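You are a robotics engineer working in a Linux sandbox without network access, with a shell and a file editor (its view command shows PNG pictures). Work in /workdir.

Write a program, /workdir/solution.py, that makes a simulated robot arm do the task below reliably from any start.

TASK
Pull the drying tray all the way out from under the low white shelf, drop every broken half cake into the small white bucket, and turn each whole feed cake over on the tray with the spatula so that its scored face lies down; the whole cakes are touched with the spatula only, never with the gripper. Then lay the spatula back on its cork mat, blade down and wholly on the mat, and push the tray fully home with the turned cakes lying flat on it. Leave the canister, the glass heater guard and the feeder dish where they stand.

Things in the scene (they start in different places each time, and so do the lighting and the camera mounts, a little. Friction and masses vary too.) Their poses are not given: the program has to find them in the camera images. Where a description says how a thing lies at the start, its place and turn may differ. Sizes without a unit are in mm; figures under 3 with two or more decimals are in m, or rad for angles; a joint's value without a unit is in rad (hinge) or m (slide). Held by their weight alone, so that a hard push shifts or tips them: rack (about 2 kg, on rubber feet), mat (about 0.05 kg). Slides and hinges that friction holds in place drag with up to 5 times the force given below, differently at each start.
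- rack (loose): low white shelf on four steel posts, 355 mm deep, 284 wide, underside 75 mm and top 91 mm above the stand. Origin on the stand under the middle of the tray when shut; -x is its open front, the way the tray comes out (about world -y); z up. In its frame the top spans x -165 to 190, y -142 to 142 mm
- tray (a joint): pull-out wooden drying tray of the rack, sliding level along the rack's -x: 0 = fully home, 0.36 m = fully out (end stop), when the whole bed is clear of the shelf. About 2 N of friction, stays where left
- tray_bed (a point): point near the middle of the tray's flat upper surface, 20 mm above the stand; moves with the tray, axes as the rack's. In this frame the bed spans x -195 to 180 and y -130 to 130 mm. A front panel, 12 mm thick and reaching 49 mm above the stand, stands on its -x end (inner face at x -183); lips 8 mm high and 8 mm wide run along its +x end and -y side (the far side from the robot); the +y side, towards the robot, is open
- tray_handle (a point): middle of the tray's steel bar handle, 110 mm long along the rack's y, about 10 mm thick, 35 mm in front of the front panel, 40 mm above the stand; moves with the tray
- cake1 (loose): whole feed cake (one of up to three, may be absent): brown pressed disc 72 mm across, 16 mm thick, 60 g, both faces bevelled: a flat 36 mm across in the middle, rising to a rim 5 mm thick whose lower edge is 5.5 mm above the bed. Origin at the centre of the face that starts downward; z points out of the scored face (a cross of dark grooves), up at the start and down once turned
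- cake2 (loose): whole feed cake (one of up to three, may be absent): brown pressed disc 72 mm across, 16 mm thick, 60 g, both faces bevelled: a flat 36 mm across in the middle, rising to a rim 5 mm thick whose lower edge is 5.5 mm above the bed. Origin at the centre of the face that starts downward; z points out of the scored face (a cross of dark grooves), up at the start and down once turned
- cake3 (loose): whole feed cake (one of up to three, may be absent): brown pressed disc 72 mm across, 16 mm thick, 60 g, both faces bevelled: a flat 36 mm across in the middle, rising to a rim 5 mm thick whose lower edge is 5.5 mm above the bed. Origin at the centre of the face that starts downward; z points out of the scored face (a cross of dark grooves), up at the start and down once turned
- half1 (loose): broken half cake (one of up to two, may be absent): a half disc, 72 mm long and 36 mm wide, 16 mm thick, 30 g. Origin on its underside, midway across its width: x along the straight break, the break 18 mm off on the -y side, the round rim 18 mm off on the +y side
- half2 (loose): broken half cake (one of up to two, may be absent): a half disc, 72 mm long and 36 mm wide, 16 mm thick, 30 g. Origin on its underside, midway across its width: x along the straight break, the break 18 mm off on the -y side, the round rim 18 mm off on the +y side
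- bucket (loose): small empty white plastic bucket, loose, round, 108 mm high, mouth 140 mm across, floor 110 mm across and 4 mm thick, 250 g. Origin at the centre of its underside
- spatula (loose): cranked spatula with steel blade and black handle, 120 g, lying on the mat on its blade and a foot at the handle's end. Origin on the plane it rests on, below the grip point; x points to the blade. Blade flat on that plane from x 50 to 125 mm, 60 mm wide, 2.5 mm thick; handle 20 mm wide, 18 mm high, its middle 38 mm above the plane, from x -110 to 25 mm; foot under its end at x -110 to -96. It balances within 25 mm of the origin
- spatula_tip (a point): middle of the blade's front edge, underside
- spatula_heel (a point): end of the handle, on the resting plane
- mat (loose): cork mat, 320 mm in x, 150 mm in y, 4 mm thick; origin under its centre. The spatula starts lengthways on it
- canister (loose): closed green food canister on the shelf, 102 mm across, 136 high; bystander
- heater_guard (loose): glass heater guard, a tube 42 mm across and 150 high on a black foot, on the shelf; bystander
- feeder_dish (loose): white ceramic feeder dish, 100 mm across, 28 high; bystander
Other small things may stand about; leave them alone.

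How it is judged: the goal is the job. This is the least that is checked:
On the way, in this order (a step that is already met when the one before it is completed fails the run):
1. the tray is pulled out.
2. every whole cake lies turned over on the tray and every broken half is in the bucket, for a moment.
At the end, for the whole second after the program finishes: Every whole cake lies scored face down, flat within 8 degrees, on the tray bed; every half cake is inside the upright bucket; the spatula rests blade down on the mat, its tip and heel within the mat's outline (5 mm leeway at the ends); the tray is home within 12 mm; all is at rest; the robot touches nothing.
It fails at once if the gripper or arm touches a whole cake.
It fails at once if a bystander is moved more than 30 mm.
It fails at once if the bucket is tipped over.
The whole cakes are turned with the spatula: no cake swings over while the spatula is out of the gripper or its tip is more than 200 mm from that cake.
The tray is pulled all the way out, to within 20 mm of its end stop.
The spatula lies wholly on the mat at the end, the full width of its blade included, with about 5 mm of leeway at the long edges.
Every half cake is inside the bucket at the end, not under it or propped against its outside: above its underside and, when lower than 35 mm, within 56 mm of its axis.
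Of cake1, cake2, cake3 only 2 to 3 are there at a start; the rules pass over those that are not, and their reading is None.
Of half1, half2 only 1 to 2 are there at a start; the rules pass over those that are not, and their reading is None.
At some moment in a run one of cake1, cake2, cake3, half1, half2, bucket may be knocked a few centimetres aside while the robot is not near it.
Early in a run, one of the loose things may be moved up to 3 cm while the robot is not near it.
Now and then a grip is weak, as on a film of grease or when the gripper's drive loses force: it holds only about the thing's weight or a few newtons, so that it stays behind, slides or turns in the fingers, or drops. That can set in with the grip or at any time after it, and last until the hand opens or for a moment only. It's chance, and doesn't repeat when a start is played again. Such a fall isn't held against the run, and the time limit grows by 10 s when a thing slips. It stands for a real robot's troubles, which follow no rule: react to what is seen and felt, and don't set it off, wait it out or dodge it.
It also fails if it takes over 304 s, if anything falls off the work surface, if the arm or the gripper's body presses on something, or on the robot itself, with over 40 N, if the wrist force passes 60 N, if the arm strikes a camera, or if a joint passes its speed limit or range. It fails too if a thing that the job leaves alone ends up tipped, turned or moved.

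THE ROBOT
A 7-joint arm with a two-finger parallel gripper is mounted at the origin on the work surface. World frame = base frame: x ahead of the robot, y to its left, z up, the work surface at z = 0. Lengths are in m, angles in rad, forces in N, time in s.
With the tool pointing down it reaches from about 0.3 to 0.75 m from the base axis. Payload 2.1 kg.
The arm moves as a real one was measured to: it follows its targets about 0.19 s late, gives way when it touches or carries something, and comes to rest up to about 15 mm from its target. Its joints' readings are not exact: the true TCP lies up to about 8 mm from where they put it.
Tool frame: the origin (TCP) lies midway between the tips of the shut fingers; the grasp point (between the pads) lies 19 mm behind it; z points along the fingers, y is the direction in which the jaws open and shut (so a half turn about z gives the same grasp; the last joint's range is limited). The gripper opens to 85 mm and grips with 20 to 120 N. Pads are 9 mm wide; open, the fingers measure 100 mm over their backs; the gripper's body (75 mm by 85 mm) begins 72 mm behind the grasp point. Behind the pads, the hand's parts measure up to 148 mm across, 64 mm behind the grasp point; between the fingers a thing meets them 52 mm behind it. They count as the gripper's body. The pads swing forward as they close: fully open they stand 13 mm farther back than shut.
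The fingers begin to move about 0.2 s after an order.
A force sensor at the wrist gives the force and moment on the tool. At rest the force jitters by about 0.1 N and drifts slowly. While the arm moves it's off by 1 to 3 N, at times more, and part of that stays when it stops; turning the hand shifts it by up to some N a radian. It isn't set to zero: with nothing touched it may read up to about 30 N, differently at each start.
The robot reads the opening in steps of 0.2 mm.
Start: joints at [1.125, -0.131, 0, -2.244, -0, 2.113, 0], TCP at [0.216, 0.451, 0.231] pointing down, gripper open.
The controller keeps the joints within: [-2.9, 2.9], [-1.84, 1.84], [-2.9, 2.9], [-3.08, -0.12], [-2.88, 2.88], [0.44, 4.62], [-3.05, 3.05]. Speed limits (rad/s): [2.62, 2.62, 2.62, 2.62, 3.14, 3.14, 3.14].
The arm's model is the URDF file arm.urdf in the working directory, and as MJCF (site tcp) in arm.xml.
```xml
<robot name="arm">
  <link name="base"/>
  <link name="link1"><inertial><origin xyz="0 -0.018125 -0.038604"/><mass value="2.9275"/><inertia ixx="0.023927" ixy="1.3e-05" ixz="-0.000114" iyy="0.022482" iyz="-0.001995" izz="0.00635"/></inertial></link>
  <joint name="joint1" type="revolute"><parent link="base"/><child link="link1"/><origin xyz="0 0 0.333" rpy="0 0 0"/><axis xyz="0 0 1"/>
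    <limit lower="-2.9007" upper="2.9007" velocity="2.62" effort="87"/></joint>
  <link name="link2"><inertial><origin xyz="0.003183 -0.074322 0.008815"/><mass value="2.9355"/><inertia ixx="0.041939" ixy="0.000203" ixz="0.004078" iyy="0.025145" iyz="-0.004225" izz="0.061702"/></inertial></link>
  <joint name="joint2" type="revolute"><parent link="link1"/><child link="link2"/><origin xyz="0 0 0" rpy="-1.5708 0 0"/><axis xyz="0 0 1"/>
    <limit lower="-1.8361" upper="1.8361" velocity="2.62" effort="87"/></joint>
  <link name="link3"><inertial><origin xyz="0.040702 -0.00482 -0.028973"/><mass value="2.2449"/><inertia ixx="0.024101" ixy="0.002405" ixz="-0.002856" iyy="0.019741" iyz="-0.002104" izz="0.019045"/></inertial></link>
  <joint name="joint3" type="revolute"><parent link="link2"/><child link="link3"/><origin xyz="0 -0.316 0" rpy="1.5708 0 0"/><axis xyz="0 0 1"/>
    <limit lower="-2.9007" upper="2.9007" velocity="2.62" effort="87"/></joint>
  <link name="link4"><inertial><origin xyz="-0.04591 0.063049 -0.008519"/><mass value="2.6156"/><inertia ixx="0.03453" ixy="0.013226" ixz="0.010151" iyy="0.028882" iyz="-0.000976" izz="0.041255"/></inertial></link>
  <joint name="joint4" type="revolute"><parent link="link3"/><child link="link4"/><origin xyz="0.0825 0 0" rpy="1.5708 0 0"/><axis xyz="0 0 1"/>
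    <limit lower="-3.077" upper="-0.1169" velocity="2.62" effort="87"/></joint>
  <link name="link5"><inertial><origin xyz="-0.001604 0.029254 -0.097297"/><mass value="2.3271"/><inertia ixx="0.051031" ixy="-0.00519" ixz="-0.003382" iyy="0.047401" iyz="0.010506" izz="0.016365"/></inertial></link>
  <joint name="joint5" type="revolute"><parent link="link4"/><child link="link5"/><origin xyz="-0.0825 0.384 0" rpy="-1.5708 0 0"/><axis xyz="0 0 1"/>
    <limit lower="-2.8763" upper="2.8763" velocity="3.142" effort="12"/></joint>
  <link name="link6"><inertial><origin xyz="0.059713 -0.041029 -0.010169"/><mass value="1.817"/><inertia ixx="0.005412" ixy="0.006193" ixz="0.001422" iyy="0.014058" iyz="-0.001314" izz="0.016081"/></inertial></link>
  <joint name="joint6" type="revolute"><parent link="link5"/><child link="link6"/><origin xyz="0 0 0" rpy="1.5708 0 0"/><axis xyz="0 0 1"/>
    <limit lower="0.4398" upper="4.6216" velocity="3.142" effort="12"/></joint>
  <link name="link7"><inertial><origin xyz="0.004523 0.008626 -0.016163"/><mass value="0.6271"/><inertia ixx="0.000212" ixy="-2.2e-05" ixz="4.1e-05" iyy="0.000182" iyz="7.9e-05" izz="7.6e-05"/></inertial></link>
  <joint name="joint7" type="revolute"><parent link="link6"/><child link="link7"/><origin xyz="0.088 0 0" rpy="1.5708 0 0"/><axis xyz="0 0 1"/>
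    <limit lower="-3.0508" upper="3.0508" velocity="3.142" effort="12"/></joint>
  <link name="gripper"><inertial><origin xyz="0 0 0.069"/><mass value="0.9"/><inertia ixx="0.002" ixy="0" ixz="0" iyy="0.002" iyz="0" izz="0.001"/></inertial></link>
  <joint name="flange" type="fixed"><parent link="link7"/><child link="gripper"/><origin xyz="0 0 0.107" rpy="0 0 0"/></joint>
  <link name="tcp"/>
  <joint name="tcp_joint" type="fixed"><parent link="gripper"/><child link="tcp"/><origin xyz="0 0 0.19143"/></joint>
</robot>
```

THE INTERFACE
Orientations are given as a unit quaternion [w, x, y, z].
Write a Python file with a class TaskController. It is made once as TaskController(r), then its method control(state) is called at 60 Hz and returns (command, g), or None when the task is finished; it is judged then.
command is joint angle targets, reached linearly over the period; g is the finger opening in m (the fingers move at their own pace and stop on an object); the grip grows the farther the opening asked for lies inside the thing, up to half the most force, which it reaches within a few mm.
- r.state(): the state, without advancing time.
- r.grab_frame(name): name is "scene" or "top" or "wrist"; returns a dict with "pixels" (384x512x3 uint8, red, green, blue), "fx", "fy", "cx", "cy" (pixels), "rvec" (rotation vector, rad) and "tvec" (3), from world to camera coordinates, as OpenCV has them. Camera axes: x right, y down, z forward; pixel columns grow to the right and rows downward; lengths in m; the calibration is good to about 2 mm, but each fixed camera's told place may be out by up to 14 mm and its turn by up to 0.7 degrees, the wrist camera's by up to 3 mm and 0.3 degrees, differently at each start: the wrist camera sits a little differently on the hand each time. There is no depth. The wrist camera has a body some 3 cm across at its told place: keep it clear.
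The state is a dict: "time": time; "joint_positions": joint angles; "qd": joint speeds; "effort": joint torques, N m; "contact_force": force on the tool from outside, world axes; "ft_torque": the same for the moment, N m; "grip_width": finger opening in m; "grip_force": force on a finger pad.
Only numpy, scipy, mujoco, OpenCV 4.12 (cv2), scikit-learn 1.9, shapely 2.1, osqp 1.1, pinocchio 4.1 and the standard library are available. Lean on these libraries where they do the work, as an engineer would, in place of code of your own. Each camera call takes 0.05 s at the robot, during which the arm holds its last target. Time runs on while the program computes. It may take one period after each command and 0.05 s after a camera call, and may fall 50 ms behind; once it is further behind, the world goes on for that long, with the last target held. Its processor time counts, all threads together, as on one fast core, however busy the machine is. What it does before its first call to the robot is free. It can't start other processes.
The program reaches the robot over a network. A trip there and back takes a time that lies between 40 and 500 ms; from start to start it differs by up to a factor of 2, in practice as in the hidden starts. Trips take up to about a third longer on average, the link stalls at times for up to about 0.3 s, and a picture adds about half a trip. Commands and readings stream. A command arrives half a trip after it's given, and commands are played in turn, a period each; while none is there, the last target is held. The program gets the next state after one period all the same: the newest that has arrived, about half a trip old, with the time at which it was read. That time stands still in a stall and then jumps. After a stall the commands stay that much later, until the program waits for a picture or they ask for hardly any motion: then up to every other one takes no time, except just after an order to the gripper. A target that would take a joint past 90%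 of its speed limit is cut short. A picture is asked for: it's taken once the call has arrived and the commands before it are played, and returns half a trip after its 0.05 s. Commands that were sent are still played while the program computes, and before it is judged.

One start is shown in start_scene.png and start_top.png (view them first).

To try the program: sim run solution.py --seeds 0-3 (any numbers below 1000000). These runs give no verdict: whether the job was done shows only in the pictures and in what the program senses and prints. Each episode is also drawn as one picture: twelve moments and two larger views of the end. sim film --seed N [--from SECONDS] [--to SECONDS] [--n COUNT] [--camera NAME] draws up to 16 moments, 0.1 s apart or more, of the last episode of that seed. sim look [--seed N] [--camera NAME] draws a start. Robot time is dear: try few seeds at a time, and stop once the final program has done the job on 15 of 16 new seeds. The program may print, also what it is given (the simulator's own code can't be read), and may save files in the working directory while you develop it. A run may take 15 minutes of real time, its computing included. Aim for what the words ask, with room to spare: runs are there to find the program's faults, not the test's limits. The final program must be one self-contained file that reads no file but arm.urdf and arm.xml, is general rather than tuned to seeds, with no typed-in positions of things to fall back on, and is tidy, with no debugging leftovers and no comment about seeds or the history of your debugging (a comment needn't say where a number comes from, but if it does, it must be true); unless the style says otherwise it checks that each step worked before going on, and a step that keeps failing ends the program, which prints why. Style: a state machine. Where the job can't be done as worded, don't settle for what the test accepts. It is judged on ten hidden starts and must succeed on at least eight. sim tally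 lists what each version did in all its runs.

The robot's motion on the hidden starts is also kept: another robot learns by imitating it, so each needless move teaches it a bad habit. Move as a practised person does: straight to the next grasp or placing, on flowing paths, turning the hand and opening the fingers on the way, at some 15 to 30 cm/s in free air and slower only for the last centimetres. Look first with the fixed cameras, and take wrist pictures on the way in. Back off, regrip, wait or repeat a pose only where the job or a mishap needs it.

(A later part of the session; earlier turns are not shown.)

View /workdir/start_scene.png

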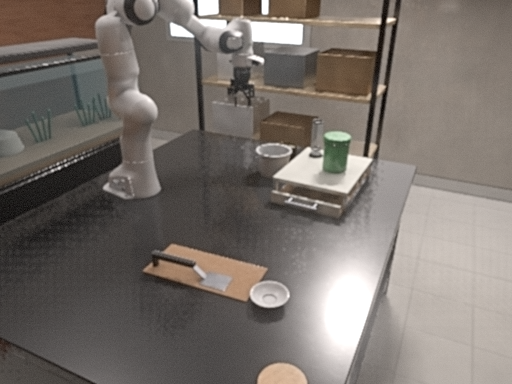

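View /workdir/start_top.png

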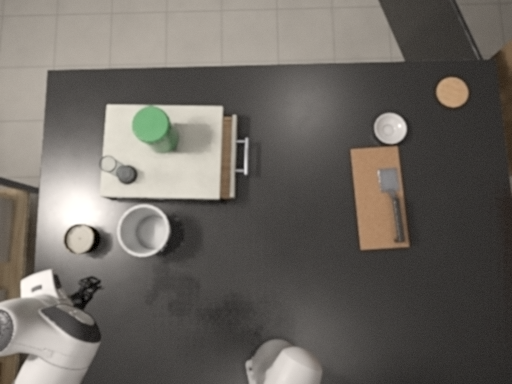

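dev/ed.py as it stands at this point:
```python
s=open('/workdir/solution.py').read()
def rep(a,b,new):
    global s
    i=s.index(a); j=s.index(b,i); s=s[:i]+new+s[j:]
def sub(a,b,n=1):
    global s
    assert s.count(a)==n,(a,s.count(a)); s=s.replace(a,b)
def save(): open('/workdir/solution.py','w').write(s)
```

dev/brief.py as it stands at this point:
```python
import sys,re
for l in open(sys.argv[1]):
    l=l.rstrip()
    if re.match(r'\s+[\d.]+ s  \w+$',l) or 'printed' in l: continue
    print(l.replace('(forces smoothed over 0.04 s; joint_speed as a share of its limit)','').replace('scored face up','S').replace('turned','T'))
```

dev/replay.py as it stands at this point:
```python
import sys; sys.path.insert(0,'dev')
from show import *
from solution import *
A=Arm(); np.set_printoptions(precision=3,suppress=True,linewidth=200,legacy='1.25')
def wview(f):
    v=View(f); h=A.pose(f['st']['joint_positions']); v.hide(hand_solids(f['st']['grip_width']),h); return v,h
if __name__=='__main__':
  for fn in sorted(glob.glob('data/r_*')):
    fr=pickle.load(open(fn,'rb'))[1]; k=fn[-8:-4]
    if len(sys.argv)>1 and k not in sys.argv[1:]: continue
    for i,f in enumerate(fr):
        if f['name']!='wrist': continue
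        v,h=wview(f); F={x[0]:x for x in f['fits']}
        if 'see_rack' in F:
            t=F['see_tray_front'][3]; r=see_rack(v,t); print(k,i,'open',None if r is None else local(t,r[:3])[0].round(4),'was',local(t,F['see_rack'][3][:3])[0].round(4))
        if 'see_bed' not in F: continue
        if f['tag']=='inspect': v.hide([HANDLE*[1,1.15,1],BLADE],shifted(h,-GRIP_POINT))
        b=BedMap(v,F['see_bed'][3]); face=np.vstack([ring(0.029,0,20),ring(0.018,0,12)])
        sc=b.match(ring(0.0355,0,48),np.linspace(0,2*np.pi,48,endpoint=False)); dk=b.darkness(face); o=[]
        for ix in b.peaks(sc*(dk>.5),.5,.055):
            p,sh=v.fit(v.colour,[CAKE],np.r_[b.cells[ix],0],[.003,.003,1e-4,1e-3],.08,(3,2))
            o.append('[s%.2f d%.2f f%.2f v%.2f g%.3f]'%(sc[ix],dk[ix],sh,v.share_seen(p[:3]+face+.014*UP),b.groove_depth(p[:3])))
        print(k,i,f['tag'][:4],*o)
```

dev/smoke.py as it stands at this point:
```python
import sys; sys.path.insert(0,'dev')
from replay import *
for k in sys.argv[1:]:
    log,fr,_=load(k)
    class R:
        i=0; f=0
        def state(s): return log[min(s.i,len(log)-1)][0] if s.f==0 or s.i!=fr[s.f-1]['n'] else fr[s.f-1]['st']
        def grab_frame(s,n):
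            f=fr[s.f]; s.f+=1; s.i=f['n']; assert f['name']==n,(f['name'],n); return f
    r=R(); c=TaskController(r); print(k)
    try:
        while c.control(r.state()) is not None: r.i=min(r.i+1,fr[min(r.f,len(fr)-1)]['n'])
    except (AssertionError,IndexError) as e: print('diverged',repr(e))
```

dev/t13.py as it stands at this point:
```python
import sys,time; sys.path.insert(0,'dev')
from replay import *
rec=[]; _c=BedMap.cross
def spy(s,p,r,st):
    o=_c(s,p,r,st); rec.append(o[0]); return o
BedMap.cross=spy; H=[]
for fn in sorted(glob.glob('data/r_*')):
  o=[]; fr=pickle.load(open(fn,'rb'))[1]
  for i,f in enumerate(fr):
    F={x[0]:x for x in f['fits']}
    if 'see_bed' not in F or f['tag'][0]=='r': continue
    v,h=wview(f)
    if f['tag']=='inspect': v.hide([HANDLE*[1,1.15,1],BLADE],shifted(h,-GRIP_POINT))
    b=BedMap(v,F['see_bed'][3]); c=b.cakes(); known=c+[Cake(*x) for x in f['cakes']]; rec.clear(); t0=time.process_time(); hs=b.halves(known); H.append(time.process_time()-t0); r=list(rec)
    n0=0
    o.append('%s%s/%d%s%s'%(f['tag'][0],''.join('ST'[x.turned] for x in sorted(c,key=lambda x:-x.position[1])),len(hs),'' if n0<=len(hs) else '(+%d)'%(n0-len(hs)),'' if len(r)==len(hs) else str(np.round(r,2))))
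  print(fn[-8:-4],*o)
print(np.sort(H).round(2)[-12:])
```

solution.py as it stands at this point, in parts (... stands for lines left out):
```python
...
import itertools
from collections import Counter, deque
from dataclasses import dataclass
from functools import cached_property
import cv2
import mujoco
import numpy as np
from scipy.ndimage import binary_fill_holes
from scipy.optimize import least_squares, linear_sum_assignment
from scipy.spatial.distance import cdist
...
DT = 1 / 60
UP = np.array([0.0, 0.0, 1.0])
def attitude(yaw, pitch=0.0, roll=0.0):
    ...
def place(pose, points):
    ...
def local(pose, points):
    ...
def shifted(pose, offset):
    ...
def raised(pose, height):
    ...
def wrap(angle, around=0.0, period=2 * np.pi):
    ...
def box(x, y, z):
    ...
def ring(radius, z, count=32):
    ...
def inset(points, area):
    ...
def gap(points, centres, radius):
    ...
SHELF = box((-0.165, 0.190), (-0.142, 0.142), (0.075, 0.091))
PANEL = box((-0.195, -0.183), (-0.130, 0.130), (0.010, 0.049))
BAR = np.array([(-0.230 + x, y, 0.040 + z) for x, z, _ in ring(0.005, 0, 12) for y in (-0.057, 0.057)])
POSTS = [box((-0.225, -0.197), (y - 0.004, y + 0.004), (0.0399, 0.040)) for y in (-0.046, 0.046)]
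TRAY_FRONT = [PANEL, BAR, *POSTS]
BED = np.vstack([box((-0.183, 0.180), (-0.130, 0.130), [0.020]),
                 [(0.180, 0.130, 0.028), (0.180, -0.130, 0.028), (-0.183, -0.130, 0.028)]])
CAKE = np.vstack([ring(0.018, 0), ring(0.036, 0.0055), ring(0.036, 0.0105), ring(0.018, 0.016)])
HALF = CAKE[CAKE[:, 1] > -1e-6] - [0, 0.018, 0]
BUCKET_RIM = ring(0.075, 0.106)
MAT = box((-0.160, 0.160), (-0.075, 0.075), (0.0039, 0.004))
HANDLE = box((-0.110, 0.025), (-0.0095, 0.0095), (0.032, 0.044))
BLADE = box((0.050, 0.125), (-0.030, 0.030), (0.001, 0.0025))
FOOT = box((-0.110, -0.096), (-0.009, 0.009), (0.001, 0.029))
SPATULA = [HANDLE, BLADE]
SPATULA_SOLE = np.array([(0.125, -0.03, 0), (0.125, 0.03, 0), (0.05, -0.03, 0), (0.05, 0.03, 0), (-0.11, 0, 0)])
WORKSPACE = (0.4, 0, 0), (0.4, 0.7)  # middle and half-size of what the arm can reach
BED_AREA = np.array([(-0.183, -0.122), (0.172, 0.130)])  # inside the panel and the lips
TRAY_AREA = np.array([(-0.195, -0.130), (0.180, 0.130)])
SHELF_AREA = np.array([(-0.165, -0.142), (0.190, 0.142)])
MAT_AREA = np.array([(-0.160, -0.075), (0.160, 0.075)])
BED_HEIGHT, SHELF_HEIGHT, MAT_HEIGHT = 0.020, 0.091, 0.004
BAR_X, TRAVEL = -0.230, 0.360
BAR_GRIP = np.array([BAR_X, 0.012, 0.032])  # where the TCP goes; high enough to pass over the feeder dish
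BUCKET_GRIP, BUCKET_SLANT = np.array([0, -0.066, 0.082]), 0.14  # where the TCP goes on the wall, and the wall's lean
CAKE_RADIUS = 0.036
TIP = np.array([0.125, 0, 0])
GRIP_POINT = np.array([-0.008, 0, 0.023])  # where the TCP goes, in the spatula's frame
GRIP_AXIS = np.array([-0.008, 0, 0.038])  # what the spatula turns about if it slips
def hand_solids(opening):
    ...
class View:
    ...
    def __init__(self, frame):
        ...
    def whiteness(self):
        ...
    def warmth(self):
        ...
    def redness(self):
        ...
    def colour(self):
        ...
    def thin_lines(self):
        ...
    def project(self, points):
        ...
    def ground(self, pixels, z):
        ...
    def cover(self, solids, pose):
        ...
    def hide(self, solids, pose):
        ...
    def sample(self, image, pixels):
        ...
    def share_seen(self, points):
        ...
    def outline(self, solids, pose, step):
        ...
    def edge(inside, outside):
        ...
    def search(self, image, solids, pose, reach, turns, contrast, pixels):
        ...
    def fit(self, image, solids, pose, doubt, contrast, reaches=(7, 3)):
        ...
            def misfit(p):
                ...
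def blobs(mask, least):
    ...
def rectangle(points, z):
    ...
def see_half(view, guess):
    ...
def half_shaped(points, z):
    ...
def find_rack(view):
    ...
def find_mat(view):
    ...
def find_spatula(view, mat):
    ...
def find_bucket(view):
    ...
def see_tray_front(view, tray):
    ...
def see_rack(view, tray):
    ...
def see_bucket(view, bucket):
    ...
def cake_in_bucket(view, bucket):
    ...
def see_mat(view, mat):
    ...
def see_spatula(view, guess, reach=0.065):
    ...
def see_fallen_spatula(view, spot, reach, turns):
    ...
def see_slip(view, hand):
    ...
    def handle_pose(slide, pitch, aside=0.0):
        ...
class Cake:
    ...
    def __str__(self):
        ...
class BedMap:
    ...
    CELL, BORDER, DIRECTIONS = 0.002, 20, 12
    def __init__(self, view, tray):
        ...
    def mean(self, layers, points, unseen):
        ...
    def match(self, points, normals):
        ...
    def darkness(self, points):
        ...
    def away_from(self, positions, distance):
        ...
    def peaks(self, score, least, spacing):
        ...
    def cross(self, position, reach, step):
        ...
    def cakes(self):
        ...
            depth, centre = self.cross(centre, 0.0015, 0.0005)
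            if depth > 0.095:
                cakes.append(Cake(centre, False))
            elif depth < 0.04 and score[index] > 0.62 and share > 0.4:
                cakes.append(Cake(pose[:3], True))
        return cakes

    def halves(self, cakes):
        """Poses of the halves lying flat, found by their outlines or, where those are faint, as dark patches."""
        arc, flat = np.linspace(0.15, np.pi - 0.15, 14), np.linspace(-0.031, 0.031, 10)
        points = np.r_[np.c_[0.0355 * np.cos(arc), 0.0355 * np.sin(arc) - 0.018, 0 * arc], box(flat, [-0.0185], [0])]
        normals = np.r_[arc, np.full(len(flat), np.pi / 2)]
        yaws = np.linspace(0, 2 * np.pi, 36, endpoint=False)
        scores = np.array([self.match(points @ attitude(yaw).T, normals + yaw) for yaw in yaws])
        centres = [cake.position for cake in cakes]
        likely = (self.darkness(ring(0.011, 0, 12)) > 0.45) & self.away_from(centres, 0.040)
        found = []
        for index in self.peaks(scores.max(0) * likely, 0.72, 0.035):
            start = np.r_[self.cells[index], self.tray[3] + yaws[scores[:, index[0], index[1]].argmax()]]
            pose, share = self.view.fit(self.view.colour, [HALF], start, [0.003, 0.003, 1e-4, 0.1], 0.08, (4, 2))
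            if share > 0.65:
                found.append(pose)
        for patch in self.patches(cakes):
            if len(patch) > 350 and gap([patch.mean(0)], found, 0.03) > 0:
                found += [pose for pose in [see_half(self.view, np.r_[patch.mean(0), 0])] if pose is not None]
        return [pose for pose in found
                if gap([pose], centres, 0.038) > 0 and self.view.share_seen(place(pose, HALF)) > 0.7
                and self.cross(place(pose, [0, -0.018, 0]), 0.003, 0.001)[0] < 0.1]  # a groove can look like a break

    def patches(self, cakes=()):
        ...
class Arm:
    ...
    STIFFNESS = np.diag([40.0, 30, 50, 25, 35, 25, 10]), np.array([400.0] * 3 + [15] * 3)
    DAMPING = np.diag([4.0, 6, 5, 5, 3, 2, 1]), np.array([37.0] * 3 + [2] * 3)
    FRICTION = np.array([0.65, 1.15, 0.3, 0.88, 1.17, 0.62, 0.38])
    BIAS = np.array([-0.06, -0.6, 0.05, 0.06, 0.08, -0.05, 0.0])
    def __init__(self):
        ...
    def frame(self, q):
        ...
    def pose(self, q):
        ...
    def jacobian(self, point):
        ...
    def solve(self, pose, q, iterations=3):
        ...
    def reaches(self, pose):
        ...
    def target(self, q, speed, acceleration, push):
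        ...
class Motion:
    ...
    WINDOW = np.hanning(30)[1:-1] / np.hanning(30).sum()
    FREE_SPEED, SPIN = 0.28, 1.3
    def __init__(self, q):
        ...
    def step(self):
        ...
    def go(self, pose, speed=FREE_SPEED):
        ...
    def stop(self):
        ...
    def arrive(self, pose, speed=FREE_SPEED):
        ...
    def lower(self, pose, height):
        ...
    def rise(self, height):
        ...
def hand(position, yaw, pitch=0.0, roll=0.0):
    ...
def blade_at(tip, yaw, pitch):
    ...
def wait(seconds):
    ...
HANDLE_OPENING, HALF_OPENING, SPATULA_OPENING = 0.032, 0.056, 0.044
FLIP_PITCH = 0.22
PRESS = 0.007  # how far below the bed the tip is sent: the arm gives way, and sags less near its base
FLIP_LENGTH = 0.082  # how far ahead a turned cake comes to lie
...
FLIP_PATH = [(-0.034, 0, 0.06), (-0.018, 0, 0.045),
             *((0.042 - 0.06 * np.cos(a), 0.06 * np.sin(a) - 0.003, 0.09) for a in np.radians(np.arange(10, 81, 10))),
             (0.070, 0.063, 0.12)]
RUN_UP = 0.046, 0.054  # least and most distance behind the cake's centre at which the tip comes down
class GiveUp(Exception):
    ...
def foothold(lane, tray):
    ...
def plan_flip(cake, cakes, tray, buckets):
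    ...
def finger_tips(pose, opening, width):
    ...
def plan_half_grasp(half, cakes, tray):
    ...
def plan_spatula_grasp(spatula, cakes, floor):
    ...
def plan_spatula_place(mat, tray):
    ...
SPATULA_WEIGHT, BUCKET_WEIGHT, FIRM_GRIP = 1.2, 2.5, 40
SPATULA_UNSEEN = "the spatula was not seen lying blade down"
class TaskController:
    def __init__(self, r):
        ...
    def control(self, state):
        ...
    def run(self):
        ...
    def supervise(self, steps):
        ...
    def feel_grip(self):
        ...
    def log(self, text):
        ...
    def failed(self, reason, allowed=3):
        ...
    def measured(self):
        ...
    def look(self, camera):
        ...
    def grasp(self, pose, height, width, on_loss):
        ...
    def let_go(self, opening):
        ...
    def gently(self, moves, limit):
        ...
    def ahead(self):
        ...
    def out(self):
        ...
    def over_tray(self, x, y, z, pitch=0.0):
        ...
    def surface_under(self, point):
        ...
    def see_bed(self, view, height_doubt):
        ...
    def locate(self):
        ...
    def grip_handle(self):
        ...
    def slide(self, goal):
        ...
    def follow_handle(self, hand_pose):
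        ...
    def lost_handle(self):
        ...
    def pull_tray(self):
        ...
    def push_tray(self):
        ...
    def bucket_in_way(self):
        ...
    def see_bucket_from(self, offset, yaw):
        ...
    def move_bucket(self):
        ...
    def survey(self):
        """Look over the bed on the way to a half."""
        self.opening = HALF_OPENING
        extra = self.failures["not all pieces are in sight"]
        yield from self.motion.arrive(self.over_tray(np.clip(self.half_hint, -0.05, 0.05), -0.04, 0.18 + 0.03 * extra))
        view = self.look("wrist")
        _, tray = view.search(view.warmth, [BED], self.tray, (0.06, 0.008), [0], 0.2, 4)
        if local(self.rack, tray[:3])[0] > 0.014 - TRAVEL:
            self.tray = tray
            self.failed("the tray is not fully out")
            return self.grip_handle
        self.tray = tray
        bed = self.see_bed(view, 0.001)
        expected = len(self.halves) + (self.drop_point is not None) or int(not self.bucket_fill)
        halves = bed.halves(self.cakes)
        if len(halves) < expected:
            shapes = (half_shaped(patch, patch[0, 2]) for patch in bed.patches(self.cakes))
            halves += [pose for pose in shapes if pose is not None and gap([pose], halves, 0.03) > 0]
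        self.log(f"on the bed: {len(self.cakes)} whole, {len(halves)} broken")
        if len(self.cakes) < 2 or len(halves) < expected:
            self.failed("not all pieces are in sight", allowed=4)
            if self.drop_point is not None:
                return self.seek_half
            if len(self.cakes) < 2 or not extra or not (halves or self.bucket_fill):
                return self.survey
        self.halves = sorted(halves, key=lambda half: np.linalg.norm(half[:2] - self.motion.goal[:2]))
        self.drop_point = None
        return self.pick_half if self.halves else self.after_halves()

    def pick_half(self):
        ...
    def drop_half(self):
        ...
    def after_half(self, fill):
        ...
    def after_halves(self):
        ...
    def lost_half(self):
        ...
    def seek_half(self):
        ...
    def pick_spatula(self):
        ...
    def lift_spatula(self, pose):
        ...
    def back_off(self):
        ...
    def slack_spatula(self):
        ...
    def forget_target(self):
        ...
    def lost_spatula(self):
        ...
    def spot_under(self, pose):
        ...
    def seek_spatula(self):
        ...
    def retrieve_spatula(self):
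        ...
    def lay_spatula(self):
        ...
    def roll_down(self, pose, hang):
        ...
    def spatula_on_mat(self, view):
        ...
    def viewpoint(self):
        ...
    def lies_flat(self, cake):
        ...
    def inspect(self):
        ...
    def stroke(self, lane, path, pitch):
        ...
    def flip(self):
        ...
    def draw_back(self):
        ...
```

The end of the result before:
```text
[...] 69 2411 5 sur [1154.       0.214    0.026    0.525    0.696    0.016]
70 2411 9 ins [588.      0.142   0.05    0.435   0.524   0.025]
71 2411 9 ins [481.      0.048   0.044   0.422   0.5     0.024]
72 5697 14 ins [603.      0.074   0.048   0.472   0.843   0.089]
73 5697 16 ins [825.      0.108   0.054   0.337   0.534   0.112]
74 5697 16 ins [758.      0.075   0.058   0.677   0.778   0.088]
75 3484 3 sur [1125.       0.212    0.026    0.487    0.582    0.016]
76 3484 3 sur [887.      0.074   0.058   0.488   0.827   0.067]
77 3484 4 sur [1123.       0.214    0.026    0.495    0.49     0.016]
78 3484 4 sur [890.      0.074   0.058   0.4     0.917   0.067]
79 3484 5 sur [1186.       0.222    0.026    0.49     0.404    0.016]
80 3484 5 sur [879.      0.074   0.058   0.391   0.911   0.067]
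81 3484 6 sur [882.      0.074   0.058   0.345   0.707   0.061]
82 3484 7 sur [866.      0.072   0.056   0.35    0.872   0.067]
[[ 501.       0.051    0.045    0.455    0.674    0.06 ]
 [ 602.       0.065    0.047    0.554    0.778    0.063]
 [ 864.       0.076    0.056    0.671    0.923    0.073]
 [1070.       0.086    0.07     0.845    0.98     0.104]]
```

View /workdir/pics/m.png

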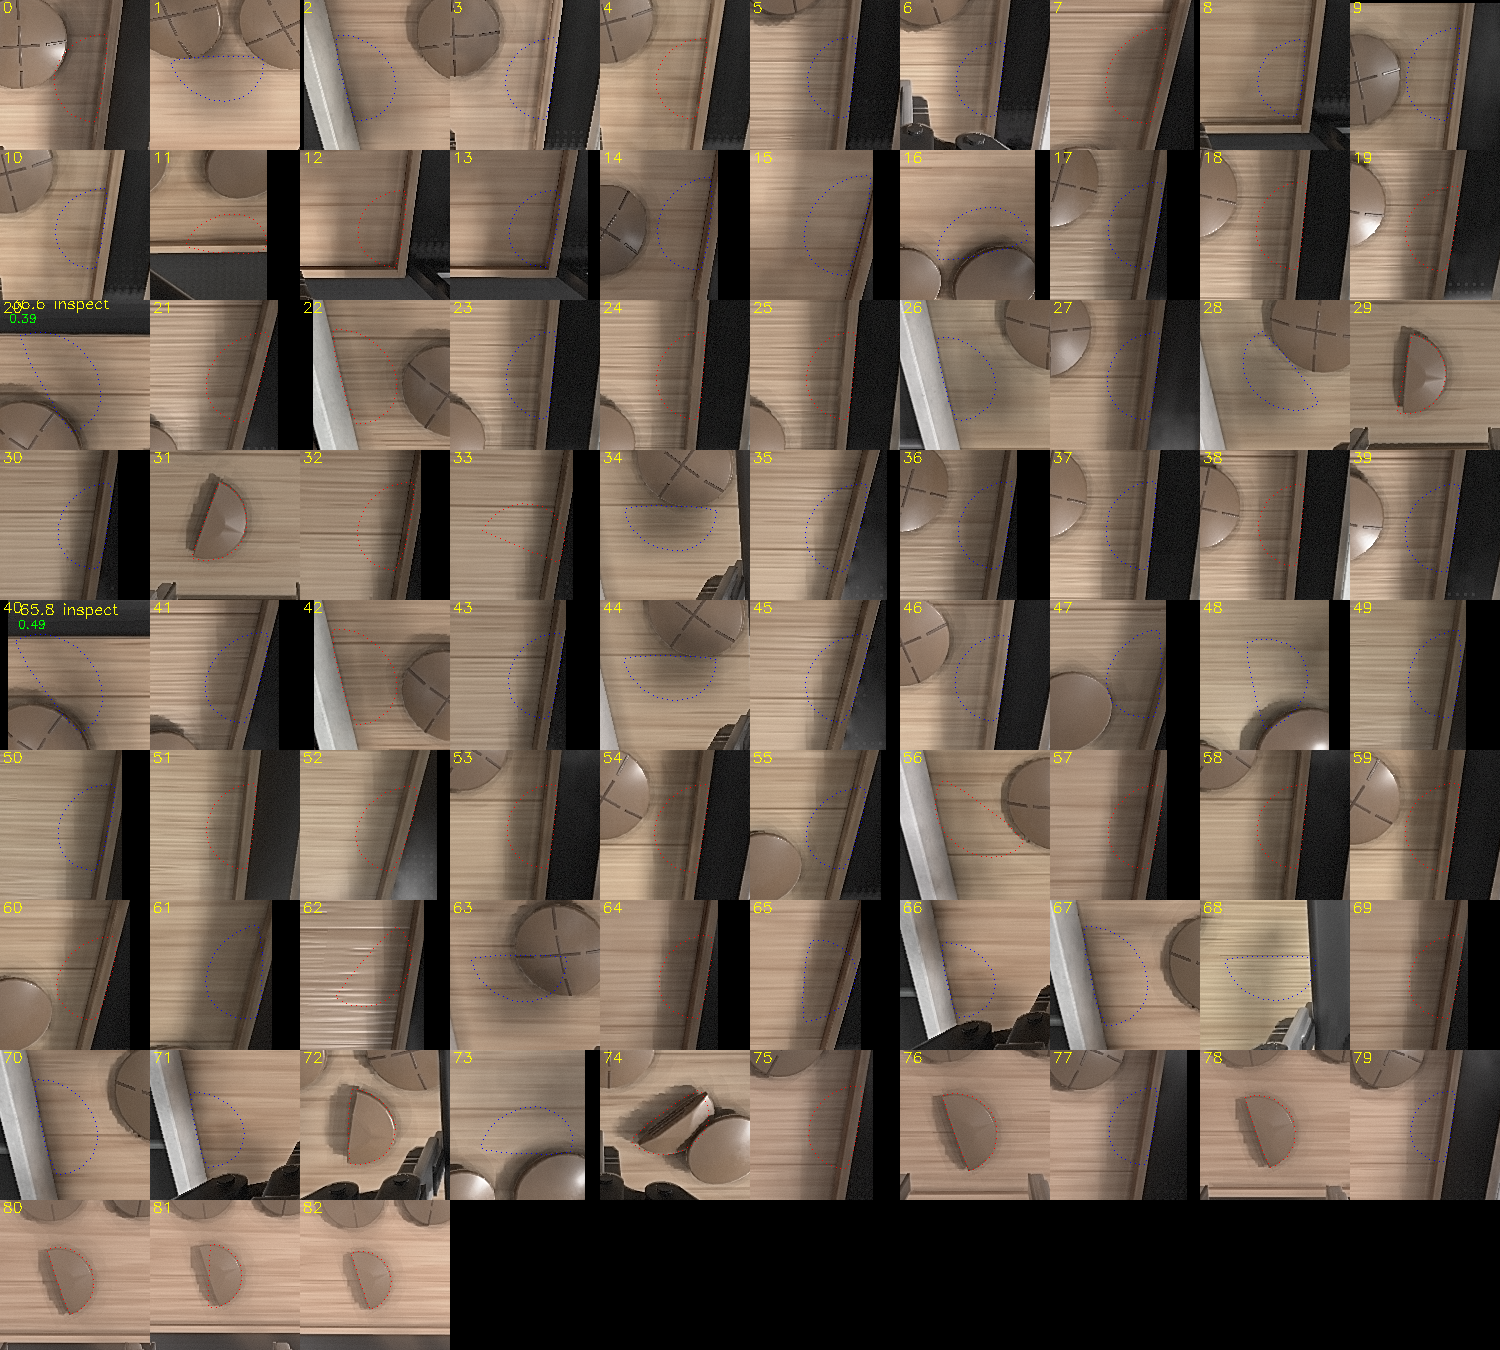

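```bash
cd /workdir && python - <<'E'
import sys; sys.path.insert(0,'dev')
from ed import *
sub('''            if len(patch) > 350 and gap([patch.mean(0)], found, 0.03) > 0:
                found += [pose for pose in [see_half(self.view, np.r_[patch.mean(0), 0])] if pose is not None]
''','''            guess, length, _ = rectangle(patch, patch[0, 2])
            off_the_lips = inset(local(self.tray, guess[:3]), BED_AREA) > 0.04  # where long shadows lie
            if 0.05 < length < 0.1 and off_the_lips and gap([guess], found, 0.03) > 0:
                found.append(see_half(self.view, guess))
                found = [pose for pose in found if pose is not None]
''')
sub('''                found.append(see_half(self.view, guess))
                found = [pose for pose in found if pose is not None]
''','''                pose = see_half(self.view, guess)
                if pose is not None:
                    found.append(pose)
''')
save()
E
python dev/t13.py; awk 'length>120{print FILENAME": "FNR": "length}' solution.py
```

```text
5542 sSSS/1 sSSS/0 sSSS/0 sSSS/0
5564 sSSS/2 sSSS/1 iSSS/0 iTSS/0 iTTS/0 iTT/0
6147 sSS/2 sSS/1 iSS/0 iSS/0 iSS/0 iTS/0 iT/0
3283 sSSS/1 iSSS/0 iTSS/0 iTSS/0 iTSS/0 iTSS/0 iTSS/0 iTSS/0 iTSS/0 iTSS/0 iTSS/0 iTS/0 iTT/0
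5542 sSSS/1 iSSS/0 iTSS/0 iTTS/0 iTT/0
3283 sSSS/1 iSSS/0 iTSS/0 iTSS/0 iTSS/0 iTTS/0 iTT/0
8219 sSS/2 sSS/2 sSS/1 iSS/0 iTS/0 iTT/0
6950 sSSS/2 sSSS/1 iSSS/0 iTSS/0 iTTS/0 iTT/0
7061
4825 sSSS/2 sSSS/1 iSS/0 iTSS/0 iTTS/0 sTTS/0 iTS/0 sTTS/0 iTS/0 sTTS/0 iTS/0
6935
6905 sSS/1 sSS/1 iSS/0
7061 sSSS/1
6905 sSS/1 iSS/0 iTS/0 iTT/0
6935 sSS/1 sSS/1 sSS/1 iSS/0 iTS/0
4825 sSSS/2 sSSS/1 sSSS/1 iSS/1 iTSS/0 iTS/0 iTT/0
6935 sSS/1 iSS/0 iTS/0 iTT/0
5934 sSS/1 iSS/0 iTS/0 iTS/0 iTT/0 iT/0
6235 sSSS/1 iSSS/0 iTSS/0 iTTS/0 iT/0 iTT/0
5590 sSS/2 sSS/2 sSS/1 iSS/0 iTS/0 iTS/0 iTT/0 iT/0
6939 sSS/1 iSS/0 iTS/0
3655 sSS/2 sSS/1 iSS/0 iTS/0
2411 sSS/1
6939 sSS/1 iSS/0 iTS/0 iT/0
4757 sSSS/2 sSSS/1 iSSS/0 iTSS/0 iTS/0 iTT/0
3655 sSS/2 sSS/1 iSS/0
5605 sSS/1 iSS/0 iTS/0 iTT/0
4944 sSSS/2 sSSS/1 iSSS/0 iTSS/0 iTTS/0 iTT/0
3655 sSS/2 sSS/1 iSS/0 iSS/0 iTS/0 iT/0
2411 sSS/1 iSS/0 iTS/0 iTS/0 iTS/0
6883 sSS/1 iSS/0 iTS/0 iT/0
2411 sSS/1 iSS/0 iTS/0 iTT/0
8796 sSS/2 sSS/1 sSS/1 iSS/0 iTS/0 iTT/0
5697 sSSS/2 sSSS/1 sSSS/1 iSSS/1 sSSS/1 iSSS/0 iTSS/0 iTTS/1 iTT/1 sTTT/1 iTT/0
3484 sSSS/1 sSSS/1 sSSS/1 sSSS/1 sSSS/1
[0.06 0.06 0.06 0.06 0.07 0.07 0.07 0.07 0.07 0.11 0.11 0.11]
```

```bash
cd /workdir && python - <<'E'
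import sys; sys.path.insert(0,'dev')
from ed import *
rep("            off_the_lips = ","        return [pose for pose in found",'''            pose = see_half(self.view, guess) if 0.05 < length < 0.1 and gap([guess], found, 0.03) > 0 else None
            if pose is not None and inset(local(self.tray, pose[:3]), BED_AREA) > 0.04:  # shadows lie along the lips
                found.append(pose)
''')
save()
E
python dev/t13.py | grep -E "i[ST]*/[12]|^3484|^\["; awk 'length>120{print FILENAME": "FNR": "length}' solution.py; md5sum solution.py;  sim run solution.py --seeds 301,304-306 > /tmp/v1.txt 2>&1; python dev/brief.py /tmp/v1.txt
```

```text
4825 sSSS/2 sSSS/1 sSSS/1 iSS/1 iTSS/0 iTS/0 iTT/0
5697 sSSS/2 sSSS/1 sSSS/1 iSSS/1 sSSS/1 iSSS/0 iTSS/0 iTTS/1 iTT/1 sTTT/1 iTT/0
3484 sSSS/1 sSSS/1 sSSS/1 sSSS/1 sSSS/1
[0.07 0.07 0.07 0.07 0.07 0.08 0.08 0.08 0.1  0.1  0.11 0.11]
469f090f508ccae101c1550d9be1b228  solution.py
seed 301: ran (60.56 s, 1.11 s of it while the program computed)
  peaks : {'wrist_N': 10.68, 'joint_speed': 0.38}
       9.9 s  on the bed: 3 whole, 1 broken
      24.2 s  the grip has gone slack
      34.7 s  cakes: S, S, S
      39.5 s  cakes: T, S, S
      44.5 s  cakes: T, T, S
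      49.5 s  cakes: T, T, T
      53.5 s  the spatula lies 39 mm inside the mat's edge
      59.2 s  the tray stands 1 mm out
      59.2 s  the job is done
seed 304: ran (54.46 s, 1.04 s of it while the program computed)
  peaks : {'wrist_N': 11.59, 'joint_speed': 0.33}
       9.6 s  on the bed: 2 whole, 2 broken
      18.2 s  on the bed: 2 whole, 1 broken
      33.2 s  cakes: S, S
      38.0 s  cakes: T, S
      42.9 s  cakes: T, T
      47.2 s  the spatula lies 37 mm inside the mat's edge
      53.1 s  the tray stands 1 mm out
      53.1 s  the job is done
seed 305: ran (62.07 s, 1.36 s of it while the program computed)
  peaks : {'wrist_N': 10.85, 'joint_speed': 0.4}
       9.6 s  on the bed: 3 whole, 2 broken
      18.8 s  on the bed: 3 whole, 1 broken
      21.2 s  the grip was lost
      22.4 s  on the bed: 3 whole, 1 broken
      37.2 s  cakes: S, S, S
      42.1 s  cakes: T, S, S
      47.0 s  cakes: T, T, S
      51.8 s  cakes: T, T, T
      55.0 s  the spatula lies 36 mm inside the mat's edge
      60.7 s  the tray stands 1 mm out
      60.7 s  the job is done
seed 306: ran (52.58 s, 1.04 s of it while the program computed)
  peaks : {'wrist_N': 8.36, 'joint_speed': 0.29}
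       9.8 s  on the bed: 2 whole, 2 broken
      18.3 s  on the bed: 2 whole, 1 broken
      31.7 s  cakes: S, S
      36.5 s  cakes: T, S
      41.5 s  cakes: T, T
      45.4 s  the spatula lies 41 mm inside the mat's edge
      51.1 s  the tray stands 1 mm out
      51.1 s  the job is done
seed 301 drawn, picture: /workdir/pics/film_67_301.png
seed 304 drawn, picture: /workdir/pics/film_67_304.png
seed 305 drawn, picture: /workdir/pics/film_67_305.png
seed 306 drawn, picture: /workdir/pics/film_67_306.png
4 run
```

```bash
cd /workdir && grep -B3 -A4 -E "slack$|was lost" /tmp/v1.txt; python - <<'E'
import sys; sys.path.insert(0,'dev')
from replay import *
f=load('06075718')[1][19]; v,h=wview(f); v.hide([HANDLE*[1,1.15,1],BLADE],shifted(h,-GRIP_POINT)); F={x[0]:x for x in f['fits']}
b=BedMap(v,F['see_bed'][3]); c=b.cakes()+[Cake(*x) for x in f['cakes']]; hs=b.halves(c); f['fits']=[('',[HALF],0,q,1) for q in hs]; cv2.imwrite('pics/m.png',cv2.resize(draw(f),None,fx=2,fy=2))
for q in hs: print(v.fit(v.colour,[HALF],q,[.003,.003,1e-4,.1],.06,(4,2))[1],v.search(v.colour,[HALF],q,0,[0],.3,2)[0],v.search(-v.colour[...,0].copy(),[HALF],q,0,[0],.3,3)[0])
# force dips while the spatula is held, all logged runs
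for fn in sorted(glob.glob('data/r_*')):
    log=pickle.load(open(fn,'rb'))[0]; o=[]; firm=0
    for l in log:
        if l[2]>0: firm=0; continue
        g=l[0]['grip_force']
        if g>40: firm+=1
        elif firm>6: o.append((l[4],round(firm/60,1),round(g))); firm=0
    if o: print(fn[-13:-4],o)
E
```

View /workdir/pics/m.png

View /workdir/pics/film_67_301.png

```text
      11.8 s  drop_half
      16.5 s  pick_spatula
      22.1 s  inspect
      24.2 s  the grip has gone slack
      24.2 s  slack_spatula
      25.1 s  lay_spatula
      28.9 s  pick_spatula
      32.2 s  inspect
--
      18.8 s  on the bed: 3 whole, 1 broken
      18.8 s  pick_half
      20.6 s  drop_half
      21.2 s  the grip was lost
      21.2 s  lost_half
      21.2 s  survey
      22.4 s  on the bed: 3 whole, 1 broken
      22.4 s  pick_half
0.671875 0.5666980743408203 0.19093982875347137
4338_3283 [('drop_half', 2.2, 21)]
4341_8219 [('drop_half', 0.2, 35)]
5654_6935 [('inspect', 0.5, 32), ('inspect', 0.2, 16)]
5718_4825 [('inspect', 0.1, 6)]
0241_5590 [('drop_half', 0.5, 19), ('drop_half', 2.2, 19)]
0731_6939 [('inspect', 1.5, 20)]
1001_6939 [('drop_half', 0.4, 12)]
1059_3655 [('flip', 3.9, 31), ('lay_spatula', 4.2, 12)]
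2023_3655 [('slack_spatula', 0.1, 23)]
2113_2411 [('move_bucket', 0.3, 32), ('slack_spatula', 0.9, 32)]
2531_8796 [('drop_half', 0.3, 16), ('drop_half', 0.2, 19)]
2618_5697 [('slack_spatula', 0.4, 38)]
```

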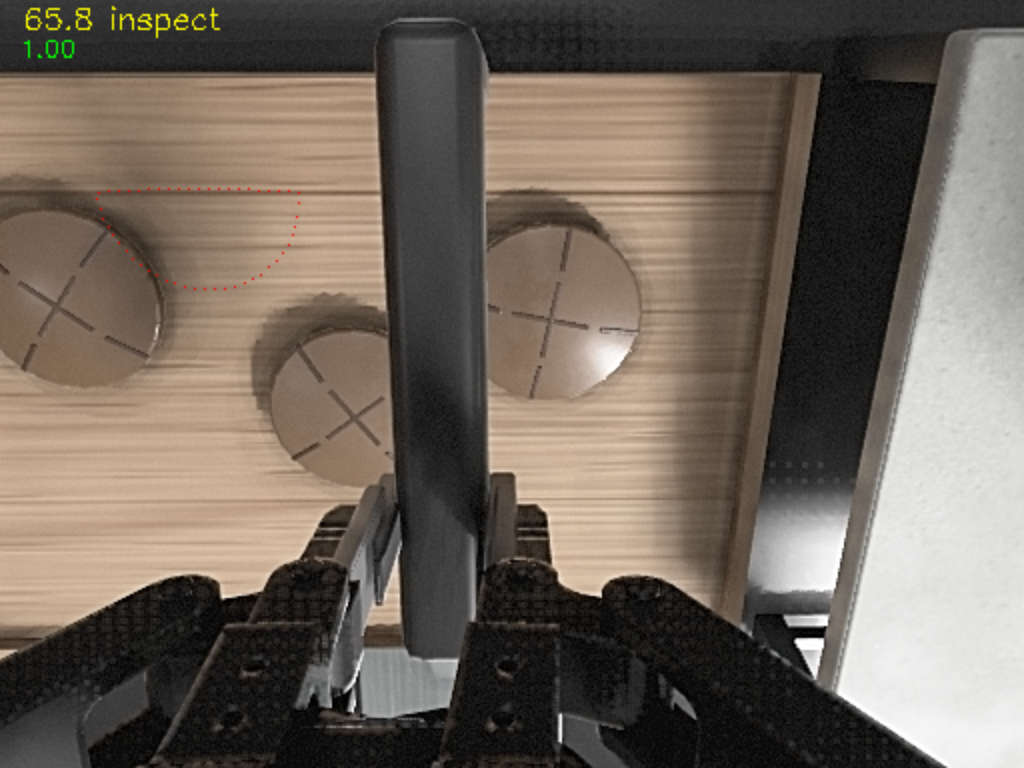

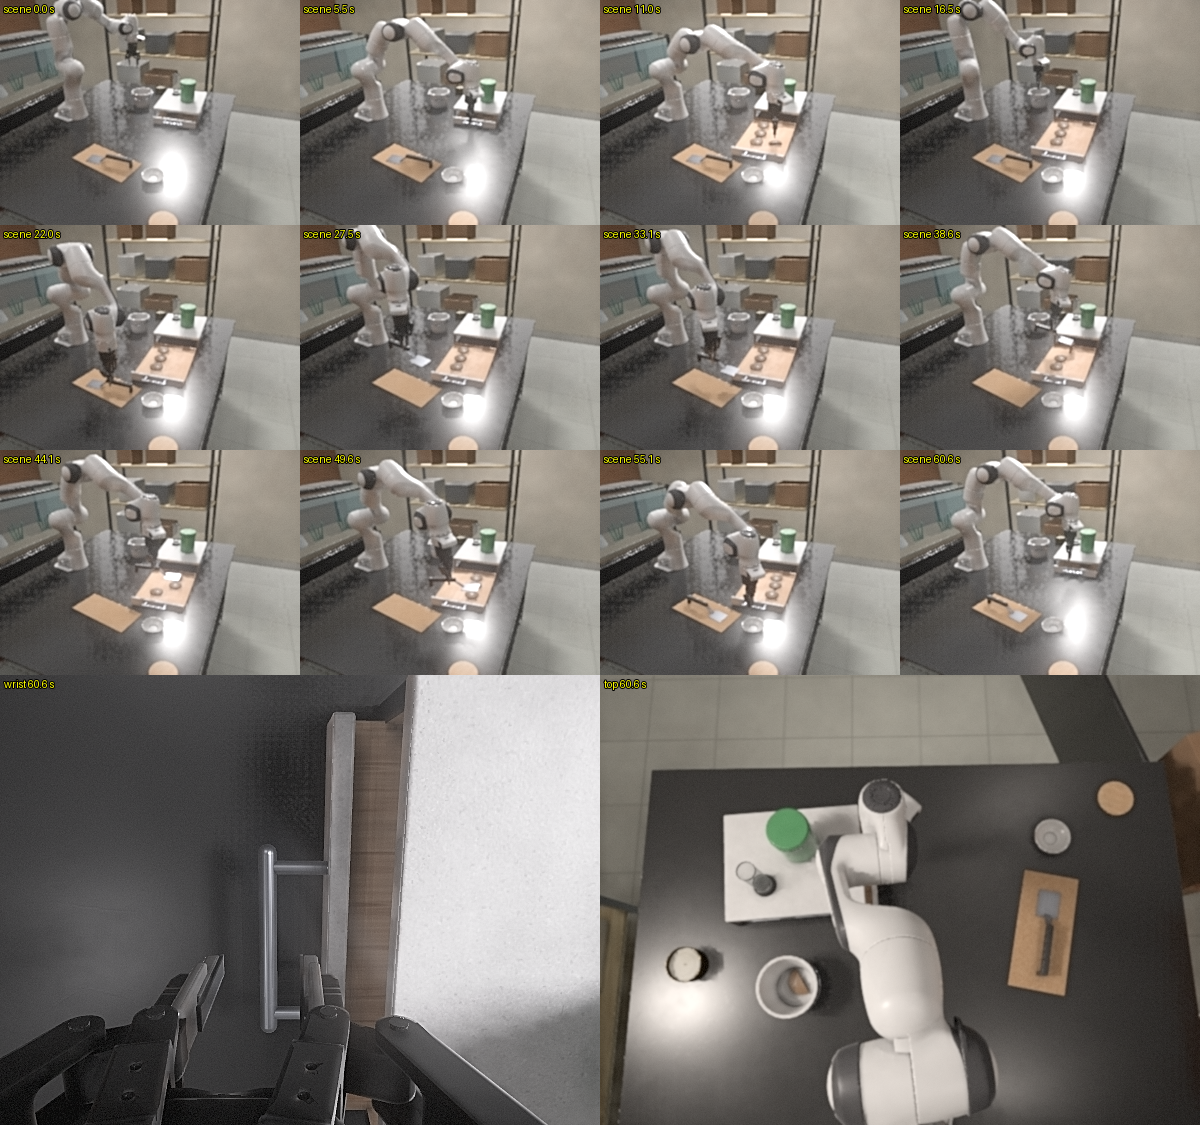

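```bash
cd /workdir && python - <<'E'
import sys; sys.path.insert(0,'dev')
from ed import *
sub('''    def halves(self, cakes):
        """Poses of the halves lying flat, found by their outlines or, where those are faint, as dark patches."""''','''    def halves(self, cakes, patches=()):
        """Poses of the halves lying flat, found by their outlines or, where those are faint, among dark patches."""''')
sub("        for patch in self.patches(cakes):\n            guess","        for patch in patches:\n            guess")
sub('''        halves = bed.halves(self.cakes)
''','''        patches = bed.patches(self.cakes)
        halves = bed.halves(self.cakes, patches)
''')
sub("for patch in bed.patches(self.cakes))","for patch in patches)")
save()
E
sed -i "s/hs=b.halves(known)/hs=b.halves(known,b.patches(known) if f['tag']=='survey' else ())/" dev/t13.py; python dev/t13.py | grep -E "i[ST]*/[12]|^3484|^2411|^5605"; python dev/smoke.py 8796 | tail -1; md5sum solution.py;  sim run solution.py --seeds 400-403 > /tmp/v1.txt 2>&1; python dev/brief.py /tmp/v1.txt
```

```text
2411 sSS/1
5605 sSS/1 iSS/0 iTS/0 iTT/0
2411 sSS/1 iSS/0 iTS/0 iTS/0 iTS/0
2411 sSS/1 iSS/0 iTS/0 iTT/0
5697 sSSS/2 sSSS/1 sSSS/1 iSSS/1 sSSS/1 iSSS/0 iTSS/0 iTTS/0 iTT/1 sTTT/1 iTT/0
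3484 sSSS/1 sSSS/1 sSSS/1 sSSS/1 sSSS/1
  53.7 s  the job is done
82116d61e518c949386830cbb5524abd  solution.py
seed 400: ran (43.31 s, 0.78 s of it while the program computed)
  peaks : {'wrist_N': 8.53, 'joint_speed': 0.3}
       9.1 s  on the bed: 2 whole, 1 broken
      22.9 s  cakes: S, S
      27.6 s  cakes: T, S
      32.5 s  cakes: T, T
      36.3 s  the spatula lies 41 mm inside the mat's edge
      42.0 s  the tray stands 1 mm out
      42.0 s  the job is done
seed 401: ran (58.27 s, 1.03 s of it while the program computed)
  peaks : {'wrist_N': 11.43, 'joint_speed': 0.32}
       9.5 s  on the bed: 3 whole, 2 broken
      18.5 s  on the bed: 3 whole, 1 broken
      32.8 s  cakes: S, S, S
      37.6 s  cakes: T, S, S
      42.6 s  cakes: T, T, S
      47.5 s  cakes: T, T, T
      51.2 s  the spatula lies 40 mm inside the mat's edge
      56.9 s  the tray stands 1 mm out
      56.9 s  the job is done
seed 402: ran (51.81 s, 1.05 s of it while the program computed)
  peaks : {'wrist_N': 12.06, 'joint_speed': 0.3}
       9.5 s  on the bed: 3 whole, 1 broken
      12.0 s  the grip was lost
      13.1 s  on the bed: 3 whole, 1 broken
      26.9 s  cakes: S, S, S
      31.8 s  cakes: T, S, S
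      36.6 s  cakes: T, T, S
      41.3 s  cakes: T, T, T
      44.8 s  the spatula lies 40 mm inside the mat's edge
      50.5 s  the tray stands 1 mm out
      50.5 s  the job is done
seed 403: ran (58.27 s, 1.1 s of it while the program computed)
  peaks : {'wrist_N': 9.5, 'joint_speed': 0.34}
       9.8 s  on the bed: 3 whole, 2 broken
      18.2 s  on the bed: 3 whole, 1 broken
      32.0 s  cakes: S, S, S
      37.0 s  cakes: T, S, S
      41.9 s  cakes: T, T, S
      46.9 s  cakes: T, T, T
      51.1 s  the spatula lies 42 mm inside the mat's edge
      56.9 s  the tray stands 1 mm out
      56.9 s  the job is done
seed 400 drawn, picture: /workdir/pics/film_71_400.png
seed 401 drawn, picture: /workdir/pics/film_71_401.png
seed 402 drawn, picture: /workdir/pics/film_71_402.png
seed 403 drawn, picture: /workdir/pics/film_71_403.png
4 run
```

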